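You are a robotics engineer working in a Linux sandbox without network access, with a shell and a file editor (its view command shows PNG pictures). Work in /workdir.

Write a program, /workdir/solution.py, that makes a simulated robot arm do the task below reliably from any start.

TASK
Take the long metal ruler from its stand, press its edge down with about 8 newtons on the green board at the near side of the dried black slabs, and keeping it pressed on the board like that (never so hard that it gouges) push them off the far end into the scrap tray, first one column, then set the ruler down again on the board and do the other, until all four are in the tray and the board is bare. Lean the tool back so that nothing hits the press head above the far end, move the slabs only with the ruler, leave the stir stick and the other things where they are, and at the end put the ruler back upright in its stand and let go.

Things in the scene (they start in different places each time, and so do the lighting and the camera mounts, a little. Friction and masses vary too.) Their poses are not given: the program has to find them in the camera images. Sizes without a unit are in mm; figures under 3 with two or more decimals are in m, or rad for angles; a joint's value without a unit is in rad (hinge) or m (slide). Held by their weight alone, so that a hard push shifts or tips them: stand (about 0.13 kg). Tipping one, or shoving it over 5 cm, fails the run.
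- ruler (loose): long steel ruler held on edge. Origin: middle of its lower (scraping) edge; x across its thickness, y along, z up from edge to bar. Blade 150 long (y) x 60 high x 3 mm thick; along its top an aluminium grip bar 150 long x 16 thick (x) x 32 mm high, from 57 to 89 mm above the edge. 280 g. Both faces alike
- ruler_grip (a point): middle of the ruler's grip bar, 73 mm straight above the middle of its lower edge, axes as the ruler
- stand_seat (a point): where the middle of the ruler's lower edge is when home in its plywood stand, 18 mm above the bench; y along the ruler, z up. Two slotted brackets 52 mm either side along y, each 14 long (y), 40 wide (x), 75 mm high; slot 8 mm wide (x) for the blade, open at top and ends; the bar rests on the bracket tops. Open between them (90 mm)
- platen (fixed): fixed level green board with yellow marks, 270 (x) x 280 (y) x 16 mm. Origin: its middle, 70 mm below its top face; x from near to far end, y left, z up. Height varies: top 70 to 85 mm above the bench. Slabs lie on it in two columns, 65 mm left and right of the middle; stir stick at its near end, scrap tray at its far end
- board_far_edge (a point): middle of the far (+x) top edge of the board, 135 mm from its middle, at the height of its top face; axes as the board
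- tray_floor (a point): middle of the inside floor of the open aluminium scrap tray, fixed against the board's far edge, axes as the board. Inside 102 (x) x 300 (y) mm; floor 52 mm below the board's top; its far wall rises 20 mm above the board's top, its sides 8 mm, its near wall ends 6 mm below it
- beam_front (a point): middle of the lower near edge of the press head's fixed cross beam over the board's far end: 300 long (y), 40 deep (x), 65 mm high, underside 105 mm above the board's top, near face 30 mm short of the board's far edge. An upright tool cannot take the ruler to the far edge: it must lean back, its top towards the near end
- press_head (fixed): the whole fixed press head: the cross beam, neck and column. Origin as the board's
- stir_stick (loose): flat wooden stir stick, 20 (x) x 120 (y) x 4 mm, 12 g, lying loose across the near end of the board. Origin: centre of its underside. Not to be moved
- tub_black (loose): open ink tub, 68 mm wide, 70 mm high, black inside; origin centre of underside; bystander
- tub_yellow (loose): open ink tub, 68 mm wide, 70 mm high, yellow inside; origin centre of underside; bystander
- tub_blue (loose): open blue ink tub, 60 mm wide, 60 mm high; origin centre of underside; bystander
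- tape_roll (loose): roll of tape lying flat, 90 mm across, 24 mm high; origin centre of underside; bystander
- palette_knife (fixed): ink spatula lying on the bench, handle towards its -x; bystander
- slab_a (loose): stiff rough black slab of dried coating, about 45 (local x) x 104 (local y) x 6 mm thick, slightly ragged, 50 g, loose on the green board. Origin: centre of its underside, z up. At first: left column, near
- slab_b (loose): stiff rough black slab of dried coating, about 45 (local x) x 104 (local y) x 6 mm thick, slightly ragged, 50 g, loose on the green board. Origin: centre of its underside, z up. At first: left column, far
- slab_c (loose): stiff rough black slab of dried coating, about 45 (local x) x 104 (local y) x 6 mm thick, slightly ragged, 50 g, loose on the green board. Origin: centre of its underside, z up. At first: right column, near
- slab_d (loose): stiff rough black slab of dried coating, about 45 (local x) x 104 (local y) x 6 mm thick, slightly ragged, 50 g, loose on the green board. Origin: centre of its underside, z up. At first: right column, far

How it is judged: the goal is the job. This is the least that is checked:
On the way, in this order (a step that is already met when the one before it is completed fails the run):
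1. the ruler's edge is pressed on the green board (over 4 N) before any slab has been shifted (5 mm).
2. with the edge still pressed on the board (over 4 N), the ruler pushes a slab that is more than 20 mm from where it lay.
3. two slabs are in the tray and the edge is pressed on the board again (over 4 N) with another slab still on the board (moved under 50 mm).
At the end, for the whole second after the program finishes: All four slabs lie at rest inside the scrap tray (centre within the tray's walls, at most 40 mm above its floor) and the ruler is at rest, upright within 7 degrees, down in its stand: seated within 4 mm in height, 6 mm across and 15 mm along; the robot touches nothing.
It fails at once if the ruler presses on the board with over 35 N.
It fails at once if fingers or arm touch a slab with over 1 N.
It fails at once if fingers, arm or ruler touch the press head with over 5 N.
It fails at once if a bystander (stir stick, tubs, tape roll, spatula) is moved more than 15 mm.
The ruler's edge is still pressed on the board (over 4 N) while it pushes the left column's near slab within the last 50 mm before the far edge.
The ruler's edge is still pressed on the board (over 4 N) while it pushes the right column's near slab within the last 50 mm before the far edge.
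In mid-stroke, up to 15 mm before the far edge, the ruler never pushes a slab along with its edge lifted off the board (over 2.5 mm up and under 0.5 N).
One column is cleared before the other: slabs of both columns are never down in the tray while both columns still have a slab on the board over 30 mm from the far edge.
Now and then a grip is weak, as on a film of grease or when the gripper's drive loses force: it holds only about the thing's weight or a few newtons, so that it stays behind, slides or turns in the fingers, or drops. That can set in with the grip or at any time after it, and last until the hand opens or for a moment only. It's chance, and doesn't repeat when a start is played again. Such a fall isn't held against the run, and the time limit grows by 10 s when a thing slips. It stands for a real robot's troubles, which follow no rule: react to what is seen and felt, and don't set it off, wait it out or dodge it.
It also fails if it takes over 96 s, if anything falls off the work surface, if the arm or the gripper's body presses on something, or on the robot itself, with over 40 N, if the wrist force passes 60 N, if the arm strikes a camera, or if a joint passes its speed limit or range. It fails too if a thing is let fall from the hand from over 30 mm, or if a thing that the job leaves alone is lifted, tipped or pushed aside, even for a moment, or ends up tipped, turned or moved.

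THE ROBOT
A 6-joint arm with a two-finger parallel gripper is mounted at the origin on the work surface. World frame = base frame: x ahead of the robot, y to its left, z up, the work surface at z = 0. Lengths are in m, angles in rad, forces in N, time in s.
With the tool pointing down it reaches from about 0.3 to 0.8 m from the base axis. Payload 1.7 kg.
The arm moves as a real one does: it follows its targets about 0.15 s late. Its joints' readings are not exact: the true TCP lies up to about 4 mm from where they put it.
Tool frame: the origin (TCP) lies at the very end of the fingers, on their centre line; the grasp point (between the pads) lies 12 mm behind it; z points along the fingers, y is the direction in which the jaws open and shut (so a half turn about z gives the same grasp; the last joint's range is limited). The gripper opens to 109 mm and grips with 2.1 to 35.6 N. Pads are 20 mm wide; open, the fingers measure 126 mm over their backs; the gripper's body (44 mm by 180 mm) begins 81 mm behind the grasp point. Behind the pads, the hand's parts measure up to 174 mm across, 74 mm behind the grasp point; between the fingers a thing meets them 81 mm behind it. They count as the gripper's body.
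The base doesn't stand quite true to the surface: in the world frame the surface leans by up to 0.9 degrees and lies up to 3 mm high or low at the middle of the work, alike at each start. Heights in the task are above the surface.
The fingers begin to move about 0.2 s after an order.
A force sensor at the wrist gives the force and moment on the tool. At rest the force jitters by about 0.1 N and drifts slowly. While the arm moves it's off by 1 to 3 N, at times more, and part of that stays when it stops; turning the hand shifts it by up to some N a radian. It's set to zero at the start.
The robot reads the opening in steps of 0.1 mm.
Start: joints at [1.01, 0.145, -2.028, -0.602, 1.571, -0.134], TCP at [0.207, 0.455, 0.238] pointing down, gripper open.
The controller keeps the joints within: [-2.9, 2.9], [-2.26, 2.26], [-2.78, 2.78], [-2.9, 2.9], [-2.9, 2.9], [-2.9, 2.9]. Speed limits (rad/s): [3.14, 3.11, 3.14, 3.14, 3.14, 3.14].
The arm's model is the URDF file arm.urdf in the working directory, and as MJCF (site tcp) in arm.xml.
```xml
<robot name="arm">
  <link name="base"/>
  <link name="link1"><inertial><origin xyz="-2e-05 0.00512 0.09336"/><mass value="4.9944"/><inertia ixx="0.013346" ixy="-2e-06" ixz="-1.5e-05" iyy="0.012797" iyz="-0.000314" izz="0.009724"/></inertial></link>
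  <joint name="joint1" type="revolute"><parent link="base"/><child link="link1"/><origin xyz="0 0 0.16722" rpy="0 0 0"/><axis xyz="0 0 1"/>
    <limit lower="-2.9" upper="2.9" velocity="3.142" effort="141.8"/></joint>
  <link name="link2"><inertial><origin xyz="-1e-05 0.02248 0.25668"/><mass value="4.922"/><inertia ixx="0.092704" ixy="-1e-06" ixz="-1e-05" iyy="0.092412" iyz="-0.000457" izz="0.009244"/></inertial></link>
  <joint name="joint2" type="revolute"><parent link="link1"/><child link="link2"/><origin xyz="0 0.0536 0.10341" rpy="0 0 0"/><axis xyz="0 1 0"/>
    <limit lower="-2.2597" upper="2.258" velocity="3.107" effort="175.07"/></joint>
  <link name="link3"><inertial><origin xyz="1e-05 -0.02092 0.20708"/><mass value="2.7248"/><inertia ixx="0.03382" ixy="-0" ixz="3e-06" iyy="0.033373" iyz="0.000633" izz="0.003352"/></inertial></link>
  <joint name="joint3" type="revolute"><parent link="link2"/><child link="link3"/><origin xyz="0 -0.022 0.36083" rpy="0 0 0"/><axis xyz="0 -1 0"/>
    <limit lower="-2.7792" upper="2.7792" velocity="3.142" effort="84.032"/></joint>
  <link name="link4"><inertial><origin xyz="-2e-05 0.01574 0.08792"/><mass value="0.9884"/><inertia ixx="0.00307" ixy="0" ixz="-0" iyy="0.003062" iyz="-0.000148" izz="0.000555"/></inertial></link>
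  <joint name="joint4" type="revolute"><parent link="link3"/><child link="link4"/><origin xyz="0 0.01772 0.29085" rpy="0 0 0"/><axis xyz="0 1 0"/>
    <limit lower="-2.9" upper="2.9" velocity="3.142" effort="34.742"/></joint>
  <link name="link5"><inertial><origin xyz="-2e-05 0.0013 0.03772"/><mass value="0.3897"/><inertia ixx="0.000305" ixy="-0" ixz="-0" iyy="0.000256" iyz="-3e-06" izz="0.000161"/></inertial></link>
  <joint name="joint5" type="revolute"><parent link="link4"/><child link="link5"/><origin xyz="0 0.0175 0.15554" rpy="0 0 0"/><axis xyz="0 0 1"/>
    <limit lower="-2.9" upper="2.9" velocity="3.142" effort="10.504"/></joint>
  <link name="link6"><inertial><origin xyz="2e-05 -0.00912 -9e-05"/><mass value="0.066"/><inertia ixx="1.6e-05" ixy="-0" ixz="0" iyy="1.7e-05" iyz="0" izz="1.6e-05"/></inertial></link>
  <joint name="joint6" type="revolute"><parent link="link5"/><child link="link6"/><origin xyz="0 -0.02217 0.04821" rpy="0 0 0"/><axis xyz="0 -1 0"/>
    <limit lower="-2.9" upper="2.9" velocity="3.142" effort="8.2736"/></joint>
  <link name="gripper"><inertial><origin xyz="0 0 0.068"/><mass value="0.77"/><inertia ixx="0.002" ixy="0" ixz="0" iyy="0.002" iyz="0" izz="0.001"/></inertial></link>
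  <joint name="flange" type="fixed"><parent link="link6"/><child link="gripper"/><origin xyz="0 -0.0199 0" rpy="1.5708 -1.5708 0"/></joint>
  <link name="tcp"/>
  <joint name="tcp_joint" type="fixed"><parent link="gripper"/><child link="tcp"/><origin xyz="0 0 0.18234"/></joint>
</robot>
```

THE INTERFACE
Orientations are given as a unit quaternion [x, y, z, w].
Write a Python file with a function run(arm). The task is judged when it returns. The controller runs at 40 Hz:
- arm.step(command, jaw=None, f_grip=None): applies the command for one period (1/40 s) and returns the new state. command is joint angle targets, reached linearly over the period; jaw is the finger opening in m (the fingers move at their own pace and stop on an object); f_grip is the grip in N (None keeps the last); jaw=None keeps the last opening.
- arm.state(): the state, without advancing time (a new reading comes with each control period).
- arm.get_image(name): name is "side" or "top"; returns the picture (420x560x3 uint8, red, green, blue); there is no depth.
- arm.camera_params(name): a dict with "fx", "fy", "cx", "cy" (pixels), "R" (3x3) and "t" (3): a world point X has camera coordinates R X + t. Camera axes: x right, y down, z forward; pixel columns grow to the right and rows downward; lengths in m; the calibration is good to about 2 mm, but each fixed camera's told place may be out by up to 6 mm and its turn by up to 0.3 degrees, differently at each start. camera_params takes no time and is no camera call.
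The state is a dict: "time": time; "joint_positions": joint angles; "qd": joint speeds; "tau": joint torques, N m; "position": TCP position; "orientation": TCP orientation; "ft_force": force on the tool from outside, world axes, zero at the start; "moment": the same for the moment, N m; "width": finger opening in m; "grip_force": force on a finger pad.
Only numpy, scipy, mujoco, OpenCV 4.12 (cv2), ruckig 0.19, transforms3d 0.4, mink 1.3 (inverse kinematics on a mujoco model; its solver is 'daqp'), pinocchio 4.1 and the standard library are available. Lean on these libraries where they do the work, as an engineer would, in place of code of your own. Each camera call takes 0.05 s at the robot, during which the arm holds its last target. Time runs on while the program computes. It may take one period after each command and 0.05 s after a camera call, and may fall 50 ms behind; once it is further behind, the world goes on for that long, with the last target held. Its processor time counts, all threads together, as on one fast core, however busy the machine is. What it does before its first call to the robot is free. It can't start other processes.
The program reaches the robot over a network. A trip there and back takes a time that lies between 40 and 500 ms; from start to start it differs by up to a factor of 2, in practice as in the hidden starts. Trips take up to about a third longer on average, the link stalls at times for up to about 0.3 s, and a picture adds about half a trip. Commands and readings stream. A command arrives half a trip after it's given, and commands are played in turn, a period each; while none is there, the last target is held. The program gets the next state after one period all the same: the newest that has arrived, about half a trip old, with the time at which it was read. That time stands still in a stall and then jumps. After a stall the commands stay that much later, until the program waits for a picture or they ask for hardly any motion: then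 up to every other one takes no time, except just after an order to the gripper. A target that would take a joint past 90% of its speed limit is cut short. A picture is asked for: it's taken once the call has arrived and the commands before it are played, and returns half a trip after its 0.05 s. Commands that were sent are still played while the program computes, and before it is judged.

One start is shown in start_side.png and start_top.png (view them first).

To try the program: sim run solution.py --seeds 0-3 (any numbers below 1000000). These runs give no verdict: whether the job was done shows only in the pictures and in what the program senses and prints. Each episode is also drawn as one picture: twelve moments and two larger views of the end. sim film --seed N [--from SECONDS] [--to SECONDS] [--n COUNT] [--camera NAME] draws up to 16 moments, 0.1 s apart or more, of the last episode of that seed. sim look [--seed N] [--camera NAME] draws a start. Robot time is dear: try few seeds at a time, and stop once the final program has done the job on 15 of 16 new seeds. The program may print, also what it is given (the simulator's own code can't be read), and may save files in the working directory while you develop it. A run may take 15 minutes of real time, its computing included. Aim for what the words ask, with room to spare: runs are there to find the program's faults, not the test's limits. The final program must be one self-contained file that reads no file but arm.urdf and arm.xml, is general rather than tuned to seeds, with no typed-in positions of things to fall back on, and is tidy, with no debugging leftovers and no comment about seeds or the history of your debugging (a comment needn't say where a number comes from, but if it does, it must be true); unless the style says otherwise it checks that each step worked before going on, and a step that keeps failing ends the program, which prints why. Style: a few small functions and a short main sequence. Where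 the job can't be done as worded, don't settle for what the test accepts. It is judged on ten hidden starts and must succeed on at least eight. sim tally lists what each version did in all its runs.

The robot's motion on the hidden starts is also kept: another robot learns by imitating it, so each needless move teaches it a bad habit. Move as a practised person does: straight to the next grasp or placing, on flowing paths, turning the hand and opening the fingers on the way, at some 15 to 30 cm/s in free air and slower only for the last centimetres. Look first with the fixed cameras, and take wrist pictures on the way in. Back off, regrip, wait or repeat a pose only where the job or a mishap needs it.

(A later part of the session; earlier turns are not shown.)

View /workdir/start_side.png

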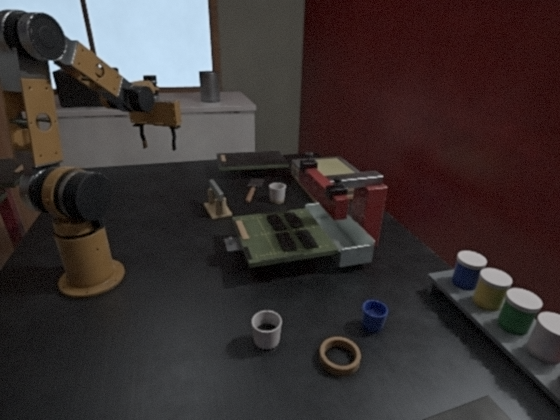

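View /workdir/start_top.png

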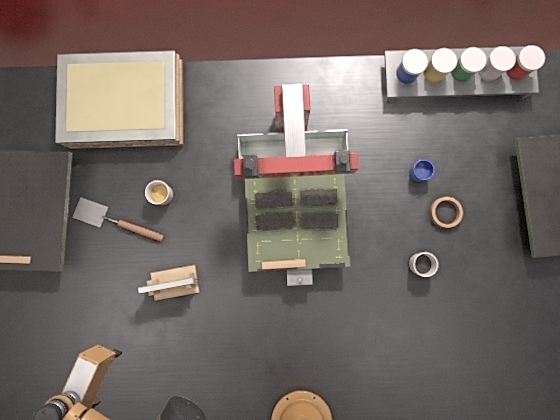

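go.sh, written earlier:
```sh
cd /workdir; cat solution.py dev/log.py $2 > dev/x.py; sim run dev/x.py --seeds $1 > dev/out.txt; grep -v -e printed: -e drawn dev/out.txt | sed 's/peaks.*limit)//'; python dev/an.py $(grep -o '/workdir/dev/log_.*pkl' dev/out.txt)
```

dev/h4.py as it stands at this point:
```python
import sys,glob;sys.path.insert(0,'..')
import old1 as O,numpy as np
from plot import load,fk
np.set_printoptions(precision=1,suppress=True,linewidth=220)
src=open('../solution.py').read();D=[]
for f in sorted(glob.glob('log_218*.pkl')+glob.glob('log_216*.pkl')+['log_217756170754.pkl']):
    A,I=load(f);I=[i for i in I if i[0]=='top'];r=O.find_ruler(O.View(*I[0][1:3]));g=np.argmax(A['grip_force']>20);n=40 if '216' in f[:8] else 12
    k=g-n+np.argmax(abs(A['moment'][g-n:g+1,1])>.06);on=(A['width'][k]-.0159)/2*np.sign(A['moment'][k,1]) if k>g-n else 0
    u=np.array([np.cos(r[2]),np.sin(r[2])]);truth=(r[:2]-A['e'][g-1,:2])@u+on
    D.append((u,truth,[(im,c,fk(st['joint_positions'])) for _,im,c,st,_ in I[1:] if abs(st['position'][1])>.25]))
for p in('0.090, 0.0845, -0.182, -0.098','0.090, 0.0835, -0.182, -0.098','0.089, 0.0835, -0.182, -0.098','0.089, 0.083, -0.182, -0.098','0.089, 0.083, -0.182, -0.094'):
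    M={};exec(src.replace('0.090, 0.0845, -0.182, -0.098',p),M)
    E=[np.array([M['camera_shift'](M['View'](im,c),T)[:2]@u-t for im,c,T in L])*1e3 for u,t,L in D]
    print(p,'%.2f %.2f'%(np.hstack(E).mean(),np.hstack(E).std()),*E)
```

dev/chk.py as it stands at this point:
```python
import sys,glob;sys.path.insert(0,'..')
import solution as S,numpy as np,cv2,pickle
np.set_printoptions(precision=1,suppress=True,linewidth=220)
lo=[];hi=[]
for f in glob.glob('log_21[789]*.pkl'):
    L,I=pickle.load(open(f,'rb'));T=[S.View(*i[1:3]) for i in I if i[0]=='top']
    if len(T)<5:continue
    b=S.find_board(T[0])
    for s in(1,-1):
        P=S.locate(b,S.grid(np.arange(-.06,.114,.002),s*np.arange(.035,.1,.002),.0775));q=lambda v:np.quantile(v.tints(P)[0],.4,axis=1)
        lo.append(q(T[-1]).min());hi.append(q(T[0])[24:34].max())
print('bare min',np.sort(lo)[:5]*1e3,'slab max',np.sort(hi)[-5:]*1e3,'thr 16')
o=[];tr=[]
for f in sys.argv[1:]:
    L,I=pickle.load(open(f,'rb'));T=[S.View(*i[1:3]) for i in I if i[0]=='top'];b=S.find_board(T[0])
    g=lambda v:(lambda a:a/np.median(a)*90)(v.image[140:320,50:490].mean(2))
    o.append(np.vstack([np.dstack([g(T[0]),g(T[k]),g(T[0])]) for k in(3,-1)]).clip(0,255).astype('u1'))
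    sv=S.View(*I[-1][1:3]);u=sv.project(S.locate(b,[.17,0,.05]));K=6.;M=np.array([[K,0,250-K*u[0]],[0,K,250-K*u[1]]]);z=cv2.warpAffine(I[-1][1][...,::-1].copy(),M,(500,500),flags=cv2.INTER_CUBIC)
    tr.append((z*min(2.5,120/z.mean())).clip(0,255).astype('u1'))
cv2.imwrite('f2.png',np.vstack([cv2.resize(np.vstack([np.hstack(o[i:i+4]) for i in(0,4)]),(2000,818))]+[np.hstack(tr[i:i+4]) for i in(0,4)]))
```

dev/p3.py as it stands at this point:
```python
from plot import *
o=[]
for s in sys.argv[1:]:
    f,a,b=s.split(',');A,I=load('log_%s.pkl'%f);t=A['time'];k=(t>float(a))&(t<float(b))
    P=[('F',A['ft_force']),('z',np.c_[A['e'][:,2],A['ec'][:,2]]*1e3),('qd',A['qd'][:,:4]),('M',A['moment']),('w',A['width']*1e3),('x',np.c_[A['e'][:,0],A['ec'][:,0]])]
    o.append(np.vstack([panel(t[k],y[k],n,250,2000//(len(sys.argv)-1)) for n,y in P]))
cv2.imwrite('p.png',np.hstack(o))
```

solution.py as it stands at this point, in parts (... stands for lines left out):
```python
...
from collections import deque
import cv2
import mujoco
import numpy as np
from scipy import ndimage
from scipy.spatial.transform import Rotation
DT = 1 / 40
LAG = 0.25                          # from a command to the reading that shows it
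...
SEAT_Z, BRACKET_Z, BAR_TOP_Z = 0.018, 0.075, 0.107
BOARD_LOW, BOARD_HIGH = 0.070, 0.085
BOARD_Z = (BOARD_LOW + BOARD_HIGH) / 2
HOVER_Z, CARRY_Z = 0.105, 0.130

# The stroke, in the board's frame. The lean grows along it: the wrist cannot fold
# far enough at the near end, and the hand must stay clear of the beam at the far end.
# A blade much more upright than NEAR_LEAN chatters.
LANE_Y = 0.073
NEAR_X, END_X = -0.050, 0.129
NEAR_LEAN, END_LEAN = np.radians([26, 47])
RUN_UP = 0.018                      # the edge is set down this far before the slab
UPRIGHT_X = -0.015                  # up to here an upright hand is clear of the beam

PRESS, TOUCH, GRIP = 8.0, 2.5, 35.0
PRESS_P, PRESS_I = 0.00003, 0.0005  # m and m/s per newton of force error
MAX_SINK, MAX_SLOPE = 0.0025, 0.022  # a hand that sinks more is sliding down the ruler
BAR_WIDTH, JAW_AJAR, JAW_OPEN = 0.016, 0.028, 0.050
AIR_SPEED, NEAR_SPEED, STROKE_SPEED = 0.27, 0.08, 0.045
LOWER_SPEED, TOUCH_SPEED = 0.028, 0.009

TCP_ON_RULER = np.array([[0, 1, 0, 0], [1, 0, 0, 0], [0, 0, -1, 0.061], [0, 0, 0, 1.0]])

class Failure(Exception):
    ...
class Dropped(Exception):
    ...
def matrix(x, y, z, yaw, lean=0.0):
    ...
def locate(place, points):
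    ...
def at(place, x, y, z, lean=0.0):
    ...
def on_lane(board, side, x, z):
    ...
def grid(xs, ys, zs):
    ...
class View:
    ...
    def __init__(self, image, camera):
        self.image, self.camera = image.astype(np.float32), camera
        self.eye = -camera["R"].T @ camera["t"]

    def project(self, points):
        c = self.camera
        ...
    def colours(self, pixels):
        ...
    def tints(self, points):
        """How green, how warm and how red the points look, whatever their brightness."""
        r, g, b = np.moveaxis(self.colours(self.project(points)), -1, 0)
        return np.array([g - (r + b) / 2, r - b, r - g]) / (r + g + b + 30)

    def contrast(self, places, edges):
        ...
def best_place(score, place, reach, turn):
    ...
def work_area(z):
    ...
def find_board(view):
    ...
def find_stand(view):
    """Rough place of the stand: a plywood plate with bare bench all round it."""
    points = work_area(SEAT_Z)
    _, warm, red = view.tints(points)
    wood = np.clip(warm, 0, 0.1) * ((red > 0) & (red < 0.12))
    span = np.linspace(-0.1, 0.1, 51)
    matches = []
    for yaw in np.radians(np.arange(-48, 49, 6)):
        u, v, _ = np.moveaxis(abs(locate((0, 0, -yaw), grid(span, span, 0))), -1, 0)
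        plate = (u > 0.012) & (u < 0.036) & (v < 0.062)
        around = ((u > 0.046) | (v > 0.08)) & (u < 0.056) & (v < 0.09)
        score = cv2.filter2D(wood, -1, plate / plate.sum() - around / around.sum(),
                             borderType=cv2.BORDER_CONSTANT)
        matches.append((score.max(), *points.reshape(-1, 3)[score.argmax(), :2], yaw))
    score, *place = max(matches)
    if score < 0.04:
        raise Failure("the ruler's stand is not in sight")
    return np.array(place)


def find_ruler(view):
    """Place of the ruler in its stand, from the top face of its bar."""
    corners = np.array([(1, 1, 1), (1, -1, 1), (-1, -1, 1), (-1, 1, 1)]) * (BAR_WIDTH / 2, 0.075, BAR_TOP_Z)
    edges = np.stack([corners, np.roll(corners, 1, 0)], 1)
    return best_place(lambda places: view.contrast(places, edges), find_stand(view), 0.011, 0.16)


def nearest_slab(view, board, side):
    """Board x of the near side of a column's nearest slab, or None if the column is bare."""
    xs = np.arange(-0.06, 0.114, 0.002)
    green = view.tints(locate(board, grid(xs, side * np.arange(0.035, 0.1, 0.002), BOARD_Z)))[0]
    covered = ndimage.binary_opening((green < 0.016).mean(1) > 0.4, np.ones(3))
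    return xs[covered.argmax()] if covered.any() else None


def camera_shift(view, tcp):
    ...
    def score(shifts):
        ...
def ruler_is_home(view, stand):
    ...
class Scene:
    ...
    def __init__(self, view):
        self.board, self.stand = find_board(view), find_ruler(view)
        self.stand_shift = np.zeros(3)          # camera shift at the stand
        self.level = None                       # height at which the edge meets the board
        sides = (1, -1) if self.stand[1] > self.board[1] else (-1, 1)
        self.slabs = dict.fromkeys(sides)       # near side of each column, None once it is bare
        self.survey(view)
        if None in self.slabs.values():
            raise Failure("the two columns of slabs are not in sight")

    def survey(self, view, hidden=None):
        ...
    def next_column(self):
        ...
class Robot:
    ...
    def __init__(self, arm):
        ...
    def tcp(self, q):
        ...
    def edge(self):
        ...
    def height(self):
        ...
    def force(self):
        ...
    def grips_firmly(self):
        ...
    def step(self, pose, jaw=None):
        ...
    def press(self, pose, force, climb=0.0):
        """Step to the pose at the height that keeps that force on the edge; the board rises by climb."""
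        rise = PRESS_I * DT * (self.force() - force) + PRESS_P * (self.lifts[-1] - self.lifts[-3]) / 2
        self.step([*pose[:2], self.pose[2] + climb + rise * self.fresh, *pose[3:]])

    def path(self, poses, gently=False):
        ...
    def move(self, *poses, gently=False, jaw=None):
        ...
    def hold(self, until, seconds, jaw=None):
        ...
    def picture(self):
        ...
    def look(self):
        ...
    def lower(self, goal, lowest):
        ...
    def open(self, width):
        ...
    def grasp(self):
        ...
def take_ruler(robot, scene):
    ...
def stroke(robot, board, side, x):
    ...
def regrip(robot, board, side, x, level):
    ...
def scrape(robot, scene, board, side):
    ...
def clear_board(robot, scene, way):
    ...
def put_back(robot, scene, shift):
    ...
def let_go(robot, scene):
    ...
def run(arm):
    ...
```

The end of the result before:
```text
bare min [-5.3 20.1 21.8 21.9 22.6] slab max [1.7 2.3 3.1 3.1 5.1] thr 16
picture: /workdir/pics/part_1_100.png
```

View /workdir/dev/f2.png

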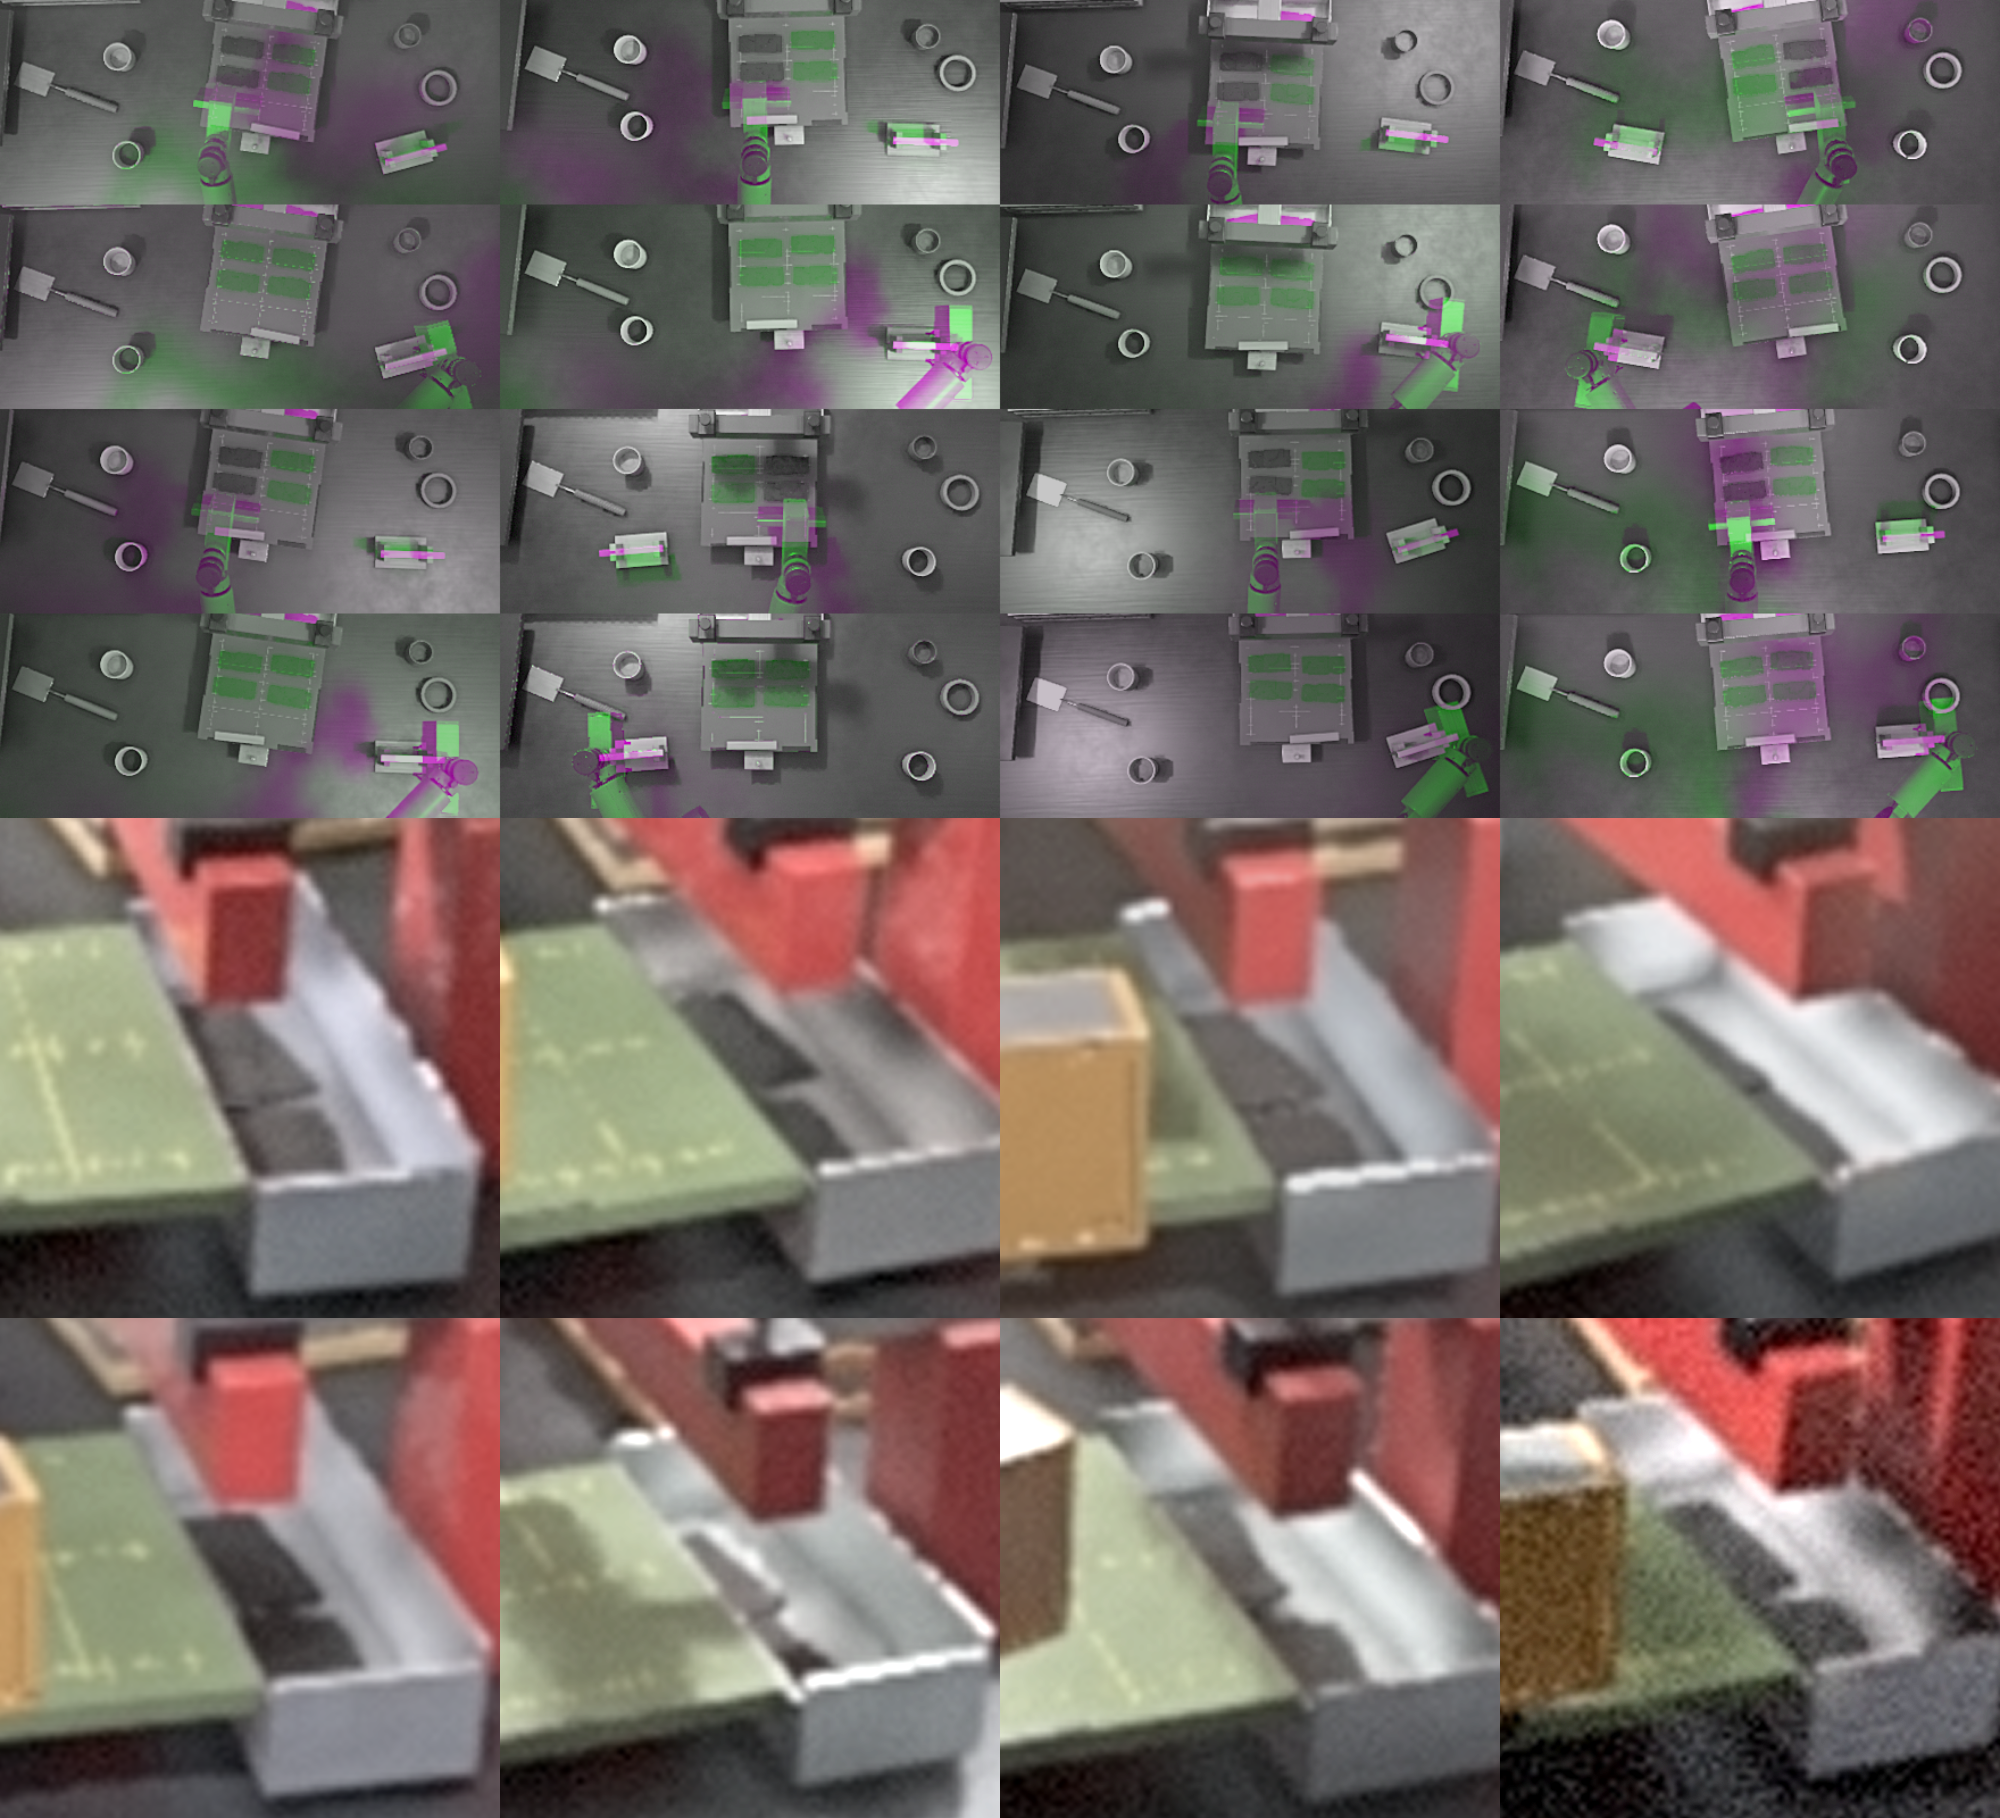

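```bash
cd /workdir; sed -i 's/(green < 0.016)/(green < 0.012)/; s/^MAX_SINK, MAX_SLOPE = 0.0025, 0.022  # a hand that sinks more is sliding down the ruler/MAX_SLOPE = 0.022                   # of the board, as the arm reads it\nMAX_SINK = 0.0025                   # a hand that sinks further is sliding down the ruler/' solution.py; cd dev; cat > rob.py <<'E'
import sys,glob;sys.path.insert(0,'..')
import solution as S,numpy as np,pickle
D=[(d['top'][0],d['top_p']) for d in(pickle.load(open(f,'rb')) for f in glob.glob('c*.pkl'))]+[pickle.load(open(f,'rb'))[1][0][1:3] for f in glob.glob('log_2186*.pkl')+glob.glob('log_219[23]*.pkl')]
for g in([1,1,1],[1,1.03,1],[1,.97,1],[1.05,1,.95],[.95,1,1.05],[.6,.6,.6],[1.25,1.25,1.25]):
    bad=[]
    for i,(im,c) in enumerate(D):
        a=S.Scene(S.View(im,c))
        try:
            b=S.Scene(S.View((im*np.array(g)).clip(0,255),c));e=[abs((a.board-b.board)*[1,1,.1]).max(),abs((a.stand-b.stand)*[1,1,.1]).max(),max(abs(a.slabs[s]-b.slabs[s]) for s in(1,-1))/3]
            if max(e)>.002:bad.append((i,(np.array(e)*1e3).round().tolist()))
        except S.Failure as x:bad.append((i,str(x)))
    print(g,len(D),bad)
E
python rob.py
```

```text
[1, 1, 1] 35 []
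[1, 1.03, 1] 35 [(3, [0.0, 0.0, 2.0]), (18, [0.0, 0.0, 2.0]), (29, [0.0, 0.0, 2.0])]
[1, 0.97, 1] 35 [(2, [0.0, 0.0, 2.0]), (5, [7.0, 0.0, 4.0]), (7, [6.0, 0.0, 4.0]), (9, [0.0, 0.0, 2.0]), (10, [5.0, 0.0, 3.0]), (11, [18.0, 0.0, 7.0]), (12, 'the green board is not in sight'), (14, 'the green board is not in sight'), (15, [0.0, 0.0, 2.0]), (18, 'the green board is not in sight'), (21, [2.0, 0.0, 2.0]), (23, [5.0, 0.0, 3.0]), (24, 'the green board is not in sight'), (25, [4.0, 0.0, 4.0]), (26, 'the green board is not in sight'), (27, [4.0, 0.0, 3.0]), (28, 'the green board is not in sight'), (29, [3.0, 0.0, 3.0]), (30, [5.0, 0.0, 3.0]), (33, [6.0, 0.0, 4.0]), (34, [2.0, 0.0, 2.0])]
[1.05, 1, 0.95] 35 []
[0.95, 1, 1.05] 35 []
[0.6, 0.6, 0.6] 35 []
[1.25, 1.25, 1.25] 35 [(5, [0.0, 795.0, 0.0]), (6, [0.0, 786.0, 0.0]), (8, [0.0, 793.0, 0.0]), (20, [0.0, 793.0, 0.0])]
```

```bash
cd /workdir; cp solution.py dev/old2.py; python - <<'E'
s=open('solution.py').read()
def R(a,b):
    global s
    assert a in s,a
    s=s.replace(a,b)
R('''        self.eye = -camera["R"].T @ camera["t"]
''','''        self.eye = -camera["R"].T @ camera["t"]
        patches = cv2.resize(self.image, (56, 42), interpolation=cv2.INTER_AREA).reshape(-1, 3) + 1
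        self.cast = np.median(patches / patches.mean(1, keepdims=True), axis=0)     # most are grey bench
''')
R("np.moveaxis(self.colours(self.project(points)), -1, 0)","np.moveaxis(self.colours(self.project(points)) / self.cast, -1, 0)")
R("whatever their brightness","whatever the lighting")
R("wood = np.clip(warm, 0, 0.1) * ((red > 0) & (red < 0.12))","wood = np.clip((warm - 0.02) / 0.04, 0, 1) * ((red > -0.005) & (red < 0.12))")
R("score < 0.04","score < 0.4")
open('solution.py','w').write(s)
E
cd dev; python rob.py; python chk.py $(grep -o '/workdir/dev/log_.*pkl' out.txt); python - <<'E'
import sys,glob;sys.path.insert(0,'..')
import solution as S,old2 as O,numpy as np,pickle
src=open('../solution.py').read().replace("        matches.append(","        SC.append(score)\n        matches.append(");M={'SC':[]};exec(src,M)
r=[];h=[]
for f in glob.glob('log_21[789]*.pkl'):
    T=[i[1:3] for i in pickle.load(open(f,'rb'))[1] if i[0]=='top'];M['SC'].clear();p=M['find_ruler'](S.View(*T[0]));sc=np.max(M['SC'],0)
    far=np.linalg.norm(S.work_area(0)[...,:2]-p[:2],axis=-1)>.07
    r.append((sc.max(),sc[far].max(),abs(p-O.find_ruler(O.View(*T[0]))).max(),abs(S.find_board(S.View(*T[0]))-O.find_board(O.View(*T[0]))).max()))
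    if len(T)>5:h.append((S.ruler_is_home(S.View(*T[-1]),p),S.ruler_is_home(S.View(*T[-4]),p)))
print(np.min(r,0),np.max(r,0),len(h),np.sum(h,0))
E
```

```text
[1, 1, 1] 35 []
[1, 1.03, 1] 35 []
[1, 0.97, 1] 35 []
[1.05, 1, 0.95] 35 []
[0.95, 1, 1.05] 35 []
[0.6, 0.6, 0.6] 35 []
[1.25, 1.25, 1.25] 35 [(6, [0.0, 788.0, 0.0]), (8, [0.0, 793.0, 1.0]), (17, [0.0, 326.0, 0.0]), (20, [0.0, 417.0, 0.0]), (31, [0.0, 306.0, 0.0])]
bare min [ 6.7 22.4 22.6 25.1 26.8] slab max [12.4 12.7 12.7 14.  14.4] thr 16
[8.02637458e-01 4.99466598e-01 0.00000000e+00 6.50713164e-05] [0.98724562 0.58859342 0.006      0.0028051 ] 34 [34  0]
```

```bash
cd /workdir/dev; python - <<'E'
import sys,glob;sys.path.insert(0,'..')
import solution as S,numpy as np,pickle
np.set_printoptions(precision=0,suppress=True,linewidth=220)
B=[];C=[];xs=np.arange(-.06,.114,.002)
for f in glob.glob('log_21[789]*.pkl'):
    T=[S.View(*i[1:3]) for i in pickle.load(open(f,'rb'))[1] if i[0]=='top']
    if len(T)!=7:continue
    b=S.find_board(T[0]);first=1 if S.find_ruler(T[0])[1]>0 else -1
    for s in(1,-1):
        P=S.locate(b,S.grid(xs,s*np.arange(.035,.1,.002),.0775));q=lambda v:np.quantile(v.tints(P)[0],.4,axis=1)*1e3
        B+=[q(T[-1]),q(T[4])]+[q(T[3])]*(s==first);C+=[q(T[0])]+[q(T[2])]*(s!=first)
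print(xs[::2]*1e3);print(np.min(B,0)[::2]);print(np.median(B,0)[::2]);print(np.max(C,0)[::2]);print(np.median(C,0)[::2])
E
```

```text
[-60. -56. -52. -48. -44. -40. -36. -32. -28. -24. -20. -16. -12.  -8.  -4.   0.   4.   8.  12.  16.  20.  24.  28.  32.  36.  40.  44.  48.  52.  56.  60.  64.  68.  72.  76.  80.  84.  88.  92.  96. 100. 104. 108.
 112.]
[31. 30. 31. 31. 29. 30. 29. 29. 29. 29. 29. 29. 28. 29. 28. 28. 28. 27. 27. 26. 26. 26. 26. 25. 25. 25. 27. 27. 26. 27. 26. 24. 23. 21. 20. 19. 19. 22. 22. 25. 26. 25. 25. 24.]
[41. 40. 40. 41. 39. 38. 38. 39. 39. 38. 38. 38. 38. 37. 37. 37. 37. 37. 37. 37. 37. 36. 36. 36. 36. 37. 37. 38. 37. 37. 38. 36. 36. 36. 37. 37. 38. 38. 38. 38. 38. 38. 38. 37.]
[48. 46. 48. 48. 47. 46. 45. 42. 37. 33. 23. 14. 11. 11. 11. 11. 12. 19. 30. 38. 42. 45. 46. 46. 45. 42. 38. 31. 19. 11.  9.  9.  8.  8. 14. 27. 35. 41. 46. 47. 47. 48. 48. 47.]
[41. 39. 40. 41. 39. 38. 35. 30. 23. 12.  7.  4.  2.  2.  2.  2.  3.  5. 10. 19. 28. 33. 34. 34. 32. 27. 20. 11.  5.  2.  1.  1.  0. -0.  1.  5. 14. 23. 30. 35. 37. 38. 38. 37.]
```

```bash
cd /workdir; sed -i 's/(green < 0.012)/(green < 0.015)/; s/^RUN_UP = 0.018/RUN_UP = 0.022/' solution.py; md5sum solution.py; sh dev/go.sh 200-207 | grep -v -e home -e /workdir/dev/log
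```

View /workdir/dev/f.png

```text
d39e1aba5059d025f1e6fc616157d774  solution.py
seed 200: ran (37.78 s, 0.12 s of it while the program computed)
  : {'wrist_N': 11.43, 'joint_speed': 0.38}
    Done: the board is bare and the ruler is back in its stand.
seed 201: ran (47.84 s, 0.2 s of it while the program computed)
  : {'wrist_N': 16.36, 'joint_speed': 0.55}
    The ruler slips in the fingers: gripping it afresh.
    Done: the board is bare and the ruler is back in its stand.
seed 202: ran (35.93 s, 0.17 s of it while the program computed)
  : {'wrist_N': 12.37, 'joint_speed': 0.39}
    Done: the board is bare and the ruler is back in its stand.
seed 203: ran (49.04 s, 0.17 s of it while the program computed)
  : {'wrist_N': 16.21, 'joint_speed': 0.56}
    The ruler slips in the fingers: gripping it afresh.
    Done: the board is bare and the ruler is back in its stand.
seed 204: ran (36.78 s, 0.09 s of it while the program computed)
  : {'wrist_N': 8.79, 'joint_speed': 0.38}
    Done: the board is bare and the ruler is back in its stand.
seed 205: ran (33.79 s, 0.12 s of it while the program computed)
  : {'wrist_N': 9.87, 'joint_speed': 0.32}
    Done: the board is bare and the ruler is back in its stand.
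seed 206: ran (35.57 s, 0.1 s of it while the program computed)
  : {'wrist_N': 12.38, 'joint_speed': 0.35}
    Done: the board is bare and the ruler is back in its stand.
seed 207: ran (36.35 s, 0.11 s of it while the program computed)
  : {'wrist_N': 13.85, 'joint_speed': 0.43}
    Done: the board is bare and the ruler is back in its stand.
8 run
219878557008.pkl stand y -0.36 shifts [-2.4 -4.2] [-3.6 -3.3] [-4.2 -2.4] [-1.8 -4.2] [-2.4 -2.7] [-2.4 -3.6]
   stroke t 12.6-18.3 z 70.7>67.8 tare -2.7 peak 10.6 push min/mean/max 6.0 7.9 8.7
   stroke t 22.1-27.7 z 70.1>67.6 tare -2.5 peak 10.0 push min/mean/max 6.3 7.8 9.2
   seat z 17.5 peak 13.2 rub 0.02 Nm; vs grasp [-0.5 -0. ] grasp z 18.4 F [0.7 0.9 0.5] onset 0.0 lift rub 0.04
219886544033.pkl stand y -0.35 shifts [1.2 4.2] [0.  3.3] [0.  4.8] [0.  3.6] [0.9 4.2] [0.9 5.4] [0.9 4.5]
   short t 12.3 z 77.1 peak 17.4
   stroke t 23.0-28.6 z 77.1>74.6 tare -2.7 peak 11.6 push min/mean/max 7.1 8.0 8.7
   stroke t 32.0-37.7 z 77.2>74.6 tare -2.6 peak 11.7 push min/mean/max 6.7 8.0 10.1
   seat z 17.1 peak 14.3 rub 0.03 Nm; vs grasp [ 0.2 -0.1] grasp z 18.1 F [4.6 1.3 2.9] onset 0.1 lift rub 0.16
219877370454.pkl stand y -0.34 shifts [ 2.7 -1.5] [ 1.5 -0.3] [0.6 0.6] [ 2.7 -1.2] [ 2.7 -0.3] [ 2.7 -0.9]
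   stroke t 11.3-17.0 z 82.5>79.7 tare -3.5 peak 11.0 push min/mean/max 5.1 8.0 8.9
   stroke t 20.3-25.8 z 82.2>79.8 tare -3.2 peak 12.3 push min/mean/max 6.9 7.9 8.9
   seat z 17.2 peak 13.9 rub 0.01 Nm; vs grasp [ 0.1 -0.1] grasp z 18.3 F [1.9 0.8 2. ] onset 0.9 lift rub 0.03
219890212733.pkl stand y -0.33 shifts [1.5 6.3] [-0.6  6.9] [-0.3  7.2] [-2.1  7.8] [1.5 7.5] [1.2 8.1] [1.2 6.6]
   short t 12.6 z 70.9 peak 7.3
   stroke t 23.4-29.0 z 74.8>70.9 tare -2.9 peak 10.1 push min/mean/max 7.0 7.9 8.8
   stroke t 32.4-39.2 z 73.9>70.7 tare -3.0 peak 18.9 push min/mean/max 1.5 7.1 15.7
   seat z 20.8 peak 16.4 rub 0.04 Nm; vs grasp [-0.2 -0.5] grasp z 18.5 F [2.6 1.5 3.6] onset -0.9 lift rub 0.13
219902934115.pkl stand y -0.35 shifts [ 5.1 -2.7] [ 3.3 -2.4] [ 3.  -1.2] [ 6.3 -1.8] [ 5.7 -1.5] [ 6.  -2.4]
   stroke t 11.8-17.4 z 79.6>76.7 tare -2.5 peak 10.6 push min/mean/max 6.8 7.9 9.0
   stroke t 20.9-26.7 z 79.0>76.5 tare -2.5 peak 9.8 push min/mean/max 6.6 7.7 8.6
   seat z 17.6 peak 11.4 rub 0.02 Nm; vs grasp [-0.6 -0.5] grasp z 18.3 F [1.9 0.6 1.2] onset 0.0 lift rub 0.05
219904073416.pkl stand y 0.36 shifts [-0.6  6.3] [0.6 4.5] [0.6 4.5] [-0.6  5.4] [-1.2  4.8] [-0.9  5.7]
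   stroke t 9.3-14.9 z 82.0>79.3 tare -2.7 peak 9.8 push min/mean/max 6.2 8.0 8.8
   stroke t 18.1-23.8 z 81.7>79.3 tare -2.5 peak 9.2 push min/mean/max 7.1 8.0 9.1
   seat z 17.2 peak 11.5 rub 0.03 Nm; vs grasp [0.  0.4] grasp z 18.4 F [1.  0.9 2. ] onset 0.0 lift rub 0.10
219912739457.pkl stand y -0.34 shifts [2.7 3.3] [0.9 3. ] [0.3 2.4] [3.  3.9] [2.4 4.8] [2.4 3.6]
   stroke t 11.0-16.6 z 84.6>82.0 tare -2.6 peak 11.3 push min/mean/max 6.9 7.8 8.9
   stroke t 19.9-25.4 z 84.3>82.0 tare -2.5 peak 10.9 push min/mean/max 7.1 7.8 8.8
   seat z 17.2 peak 13.0 rub 0.02 Nm; vs grasp [-0.2 -0.2] grasp z 18.5 F [1.3 0.6 3.4] onset -0.0 lift rub 0.10
219914319392.pkl stand y -0.35 shifts [-0.9  0.6] [-4.2  0.6] [-5.1  2.4] [-1.5  0.3] [-1.2  1.8] [-1.2  1.2]
   stroke t 11.4-17.1 z 83.6>80.8 tare -2.8 peak 12.9 push min/mean/max 6.7 7.8 9.1
   stroke t 20.3-25.9 z 83.2>80.8 tare -3.2 peak 11.1 push min/mean/max 7.4 8.1 8.7
   seat z 16.9 peak 14.5 rub 0.02 Nm; vs grasp [0.  0.1] grasp z 18.4 F [1.4 1.9 2.2] onset -1.7 lift rub 0.11
```

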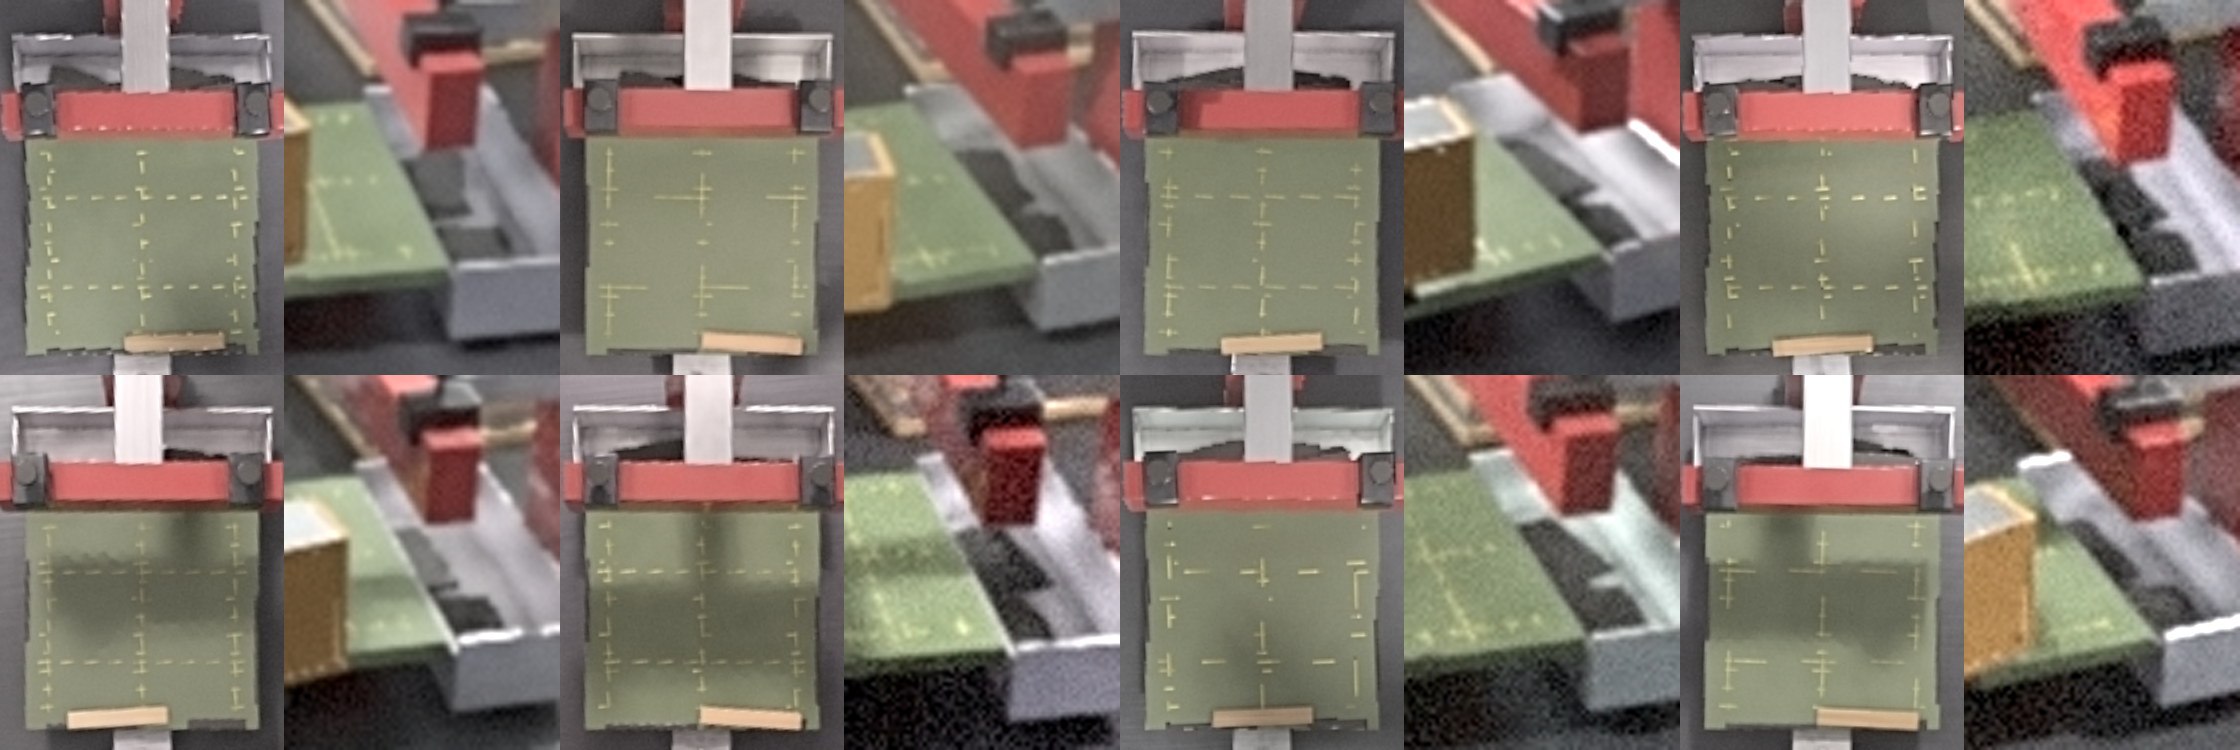

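```bash
cd /workdir/dev; sed -i "s/('M',A\['moment'\])/('grip',A['grip_force'])/" p3.py; python p3.py 219886544033,11.8,19.5 219890212733,12,19.5 219890212733,32,38.8
```

View /workdir/dev/p.png

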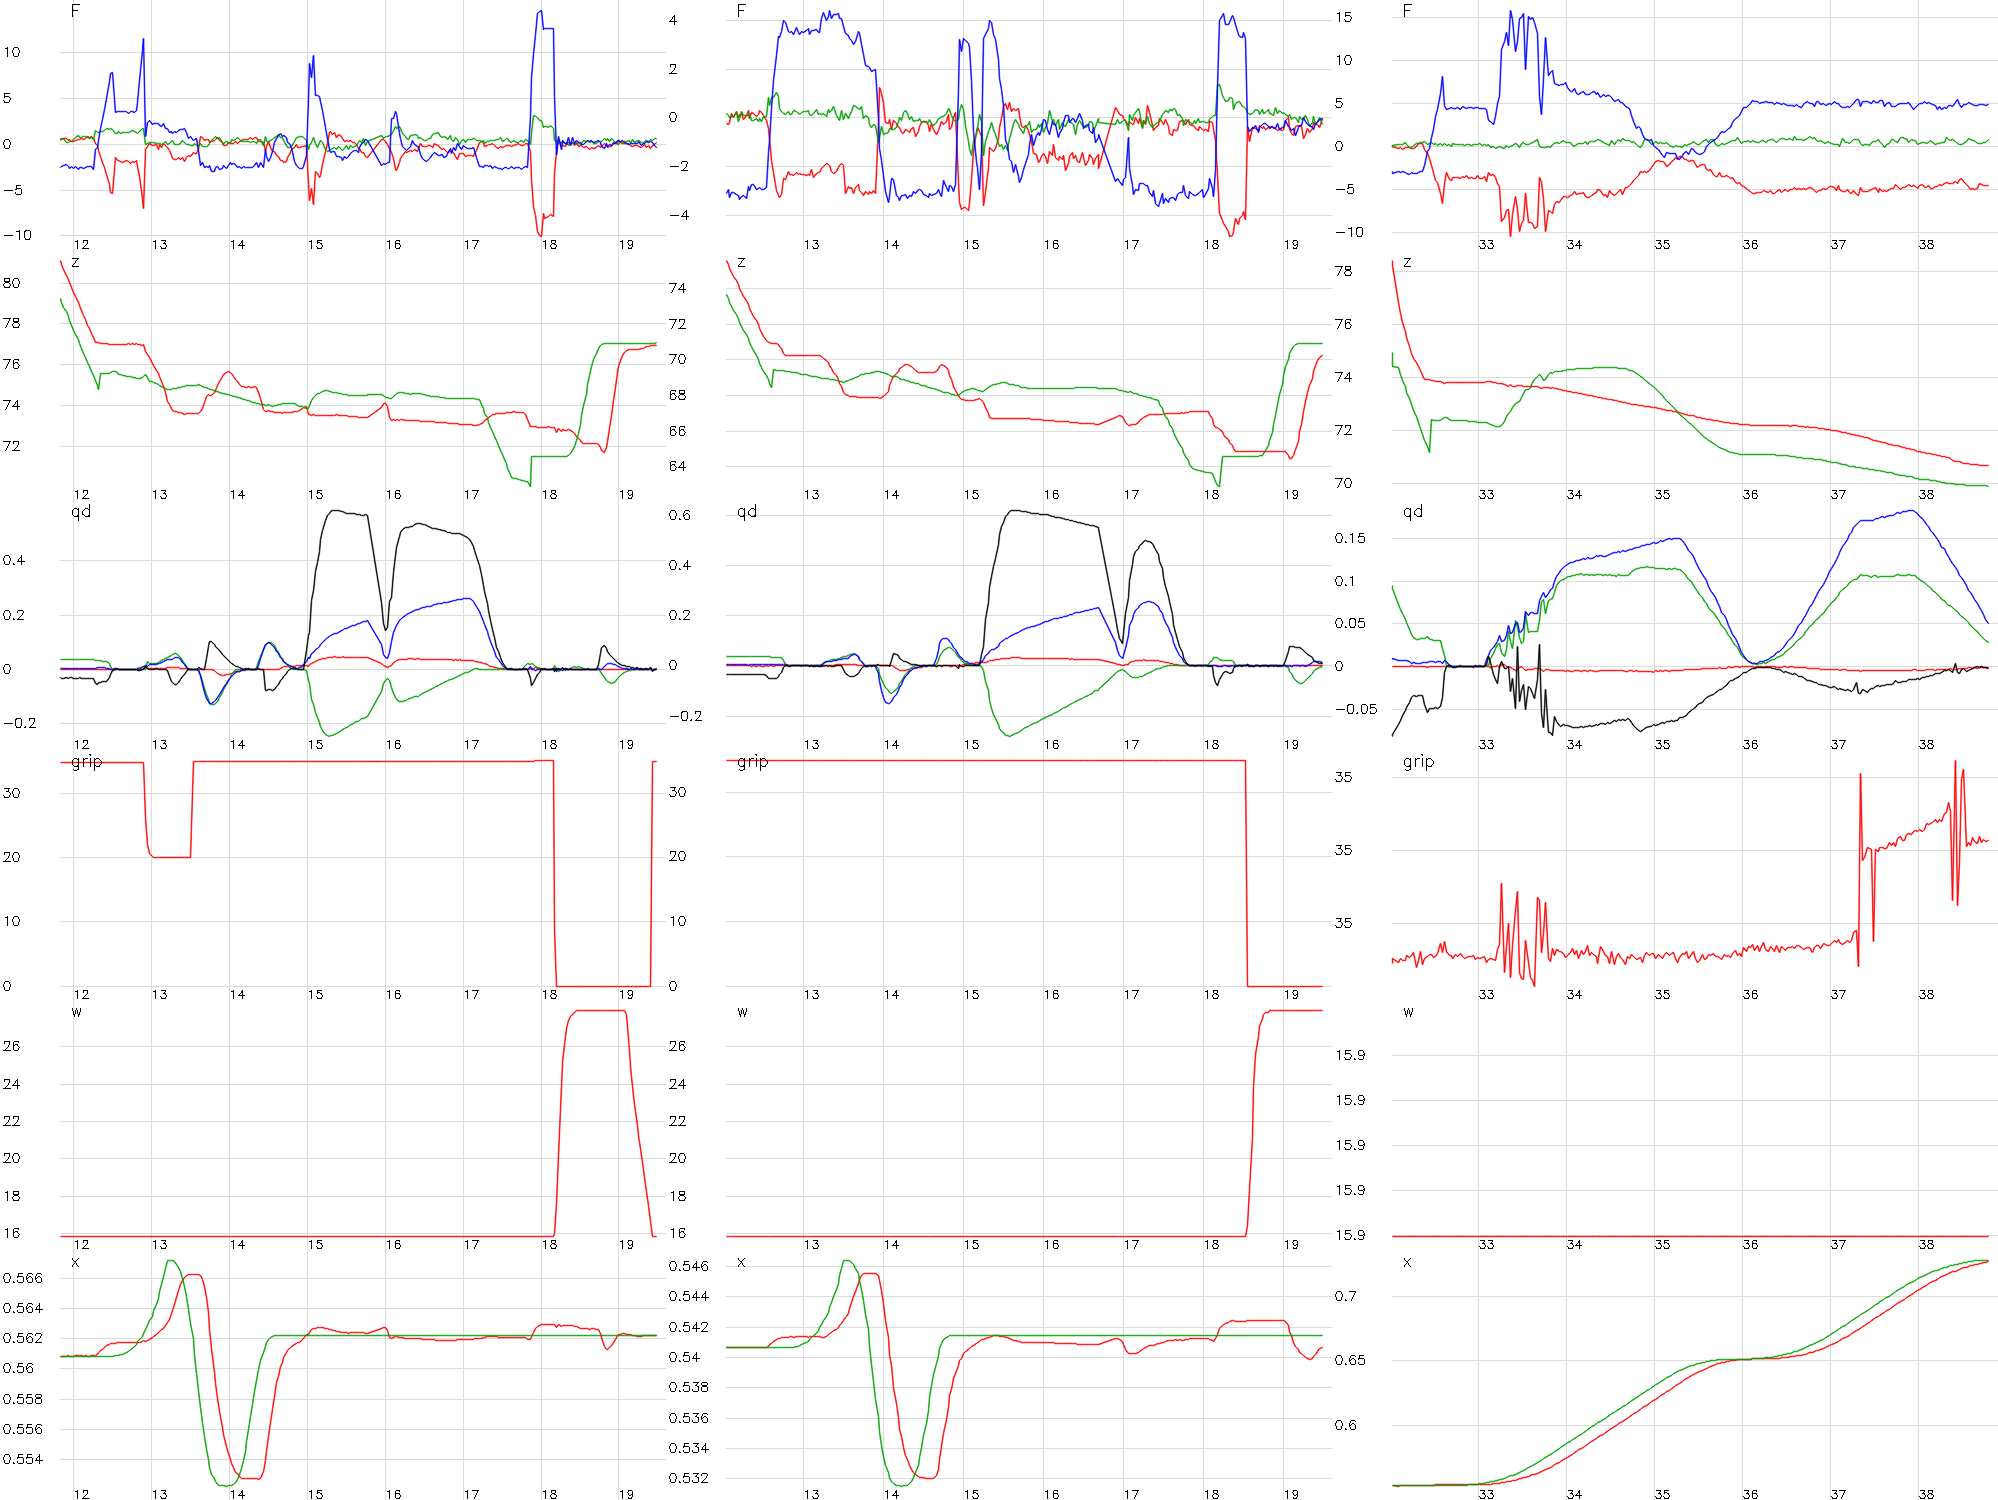

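```bash
cd /workdir; python - <<'E'
s=open('solution.py').read()
a='''        rise = PRESS_I * DT * (self.force() - force) + PRESS_P'''
assert a in s
s=s.replace(a,'''        excess = min(self.force() - force, 2.5)     # a burst of chatter must not lift the edge
        rise = PRESS_I * DT * excess + PRESS_P''')
open('solution.py','w').write(s)
E
(sh dev/go.sh 22-23; sh dev/go.sh 203-203) | grep -v -e home -e /workdir/dev/log
```

```text
seed 22: ran (36.46 s, 0.16 s of it while the program computed)
  : {'wrist_N': 15.25, 'joint_speed': 0.35}
    Done: the board is bare and the ruler is back in its stand.
seed 23: ran (37.63 s, 0.1 s of it while the program computed)
  : {'wrist_N': 12.83, 'joint_speed': 0.35}
    Done: the board is bare and the ruler is back in its stand.
2 run
220053960322.pkl stand y 0.35 shifts [-1.2  1.5] [-1.8 -0.3] [-1.8 -1.2] [-1.5  1.2] [-1.8  0. ] [-1.8  0.9]
   stroke t 10.9-16.5 z 71.0>68.4 tare -2.9 peak 13.9 push min/mean/max 5.0 7.9 9.9
   stroke t 20.4-26.0 z 70.4>68.1 tare -2.9 peak 12.6 push min/mean/max 7.2 8.2 9.3
   seat z 16.9 peak 17.1 rub 0.03 Nm; vs grasp [0.1 0.1] grasp z 18.4 F [0.4 0.3 2. ] onset 0 lift rub 0.15
220054805491.pkl stand y -0.35 shifts [-0.6 -3.9] [ 0.3 -3. ] [ 0.6 -2.1] [-0.6 -3. ] [-0.9 -2.4] [-0.9 -3.6]
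   stroke t 12.7-18.3 z 71.9>69.2 tare -2.4 peak 11.2 push min/mean/max 3.9 7.9 9.4
   stroke t 22.0-27.6 z 71.3>68.9 tare -2.4 peak 10.5 push min/mean/max 7.2 8.0 8.9
   seat z 17.3 peak 14.3 rub 0.04 Nm; vs grasp [-0.1 -0.4] grasp z 18.4 F [2.3 2.5 3.3] onset 0.4 lift rub 0.01
seed 203: ran (37.86 s, 0.09 s of it while the program computed)
  : {'wrist_N': 14.87, 'joint_speed': 0.36}
    Done: the board is bare and the ruler is back in its stand.
1 run
220083403159.pkl stand y -0.33 shifts [1.5 6.3] [-0.6  6.9] [-2.1  7.8] [1.5 7.5] [1.2 8.1] [1.2 6.6]
   stroke t 12.5-18.3 z 71.1>68.5 tare -3.1 peak 12.2 push min/mean/max 5.8 8.0 9.6
   stroke t 22.1-27.7 z 70.6>68.3 tare -3.0 peak 15.9 push min/mean/max 7.1 8.4 12.9
   seat z 17.2 peak 16.2 rub 0.03 Nm; vs grasp [-0.2 -0.5] grasp z 18.5 F [2.4 1.2 3.8] onset -0.9 lift rub 0.13
```

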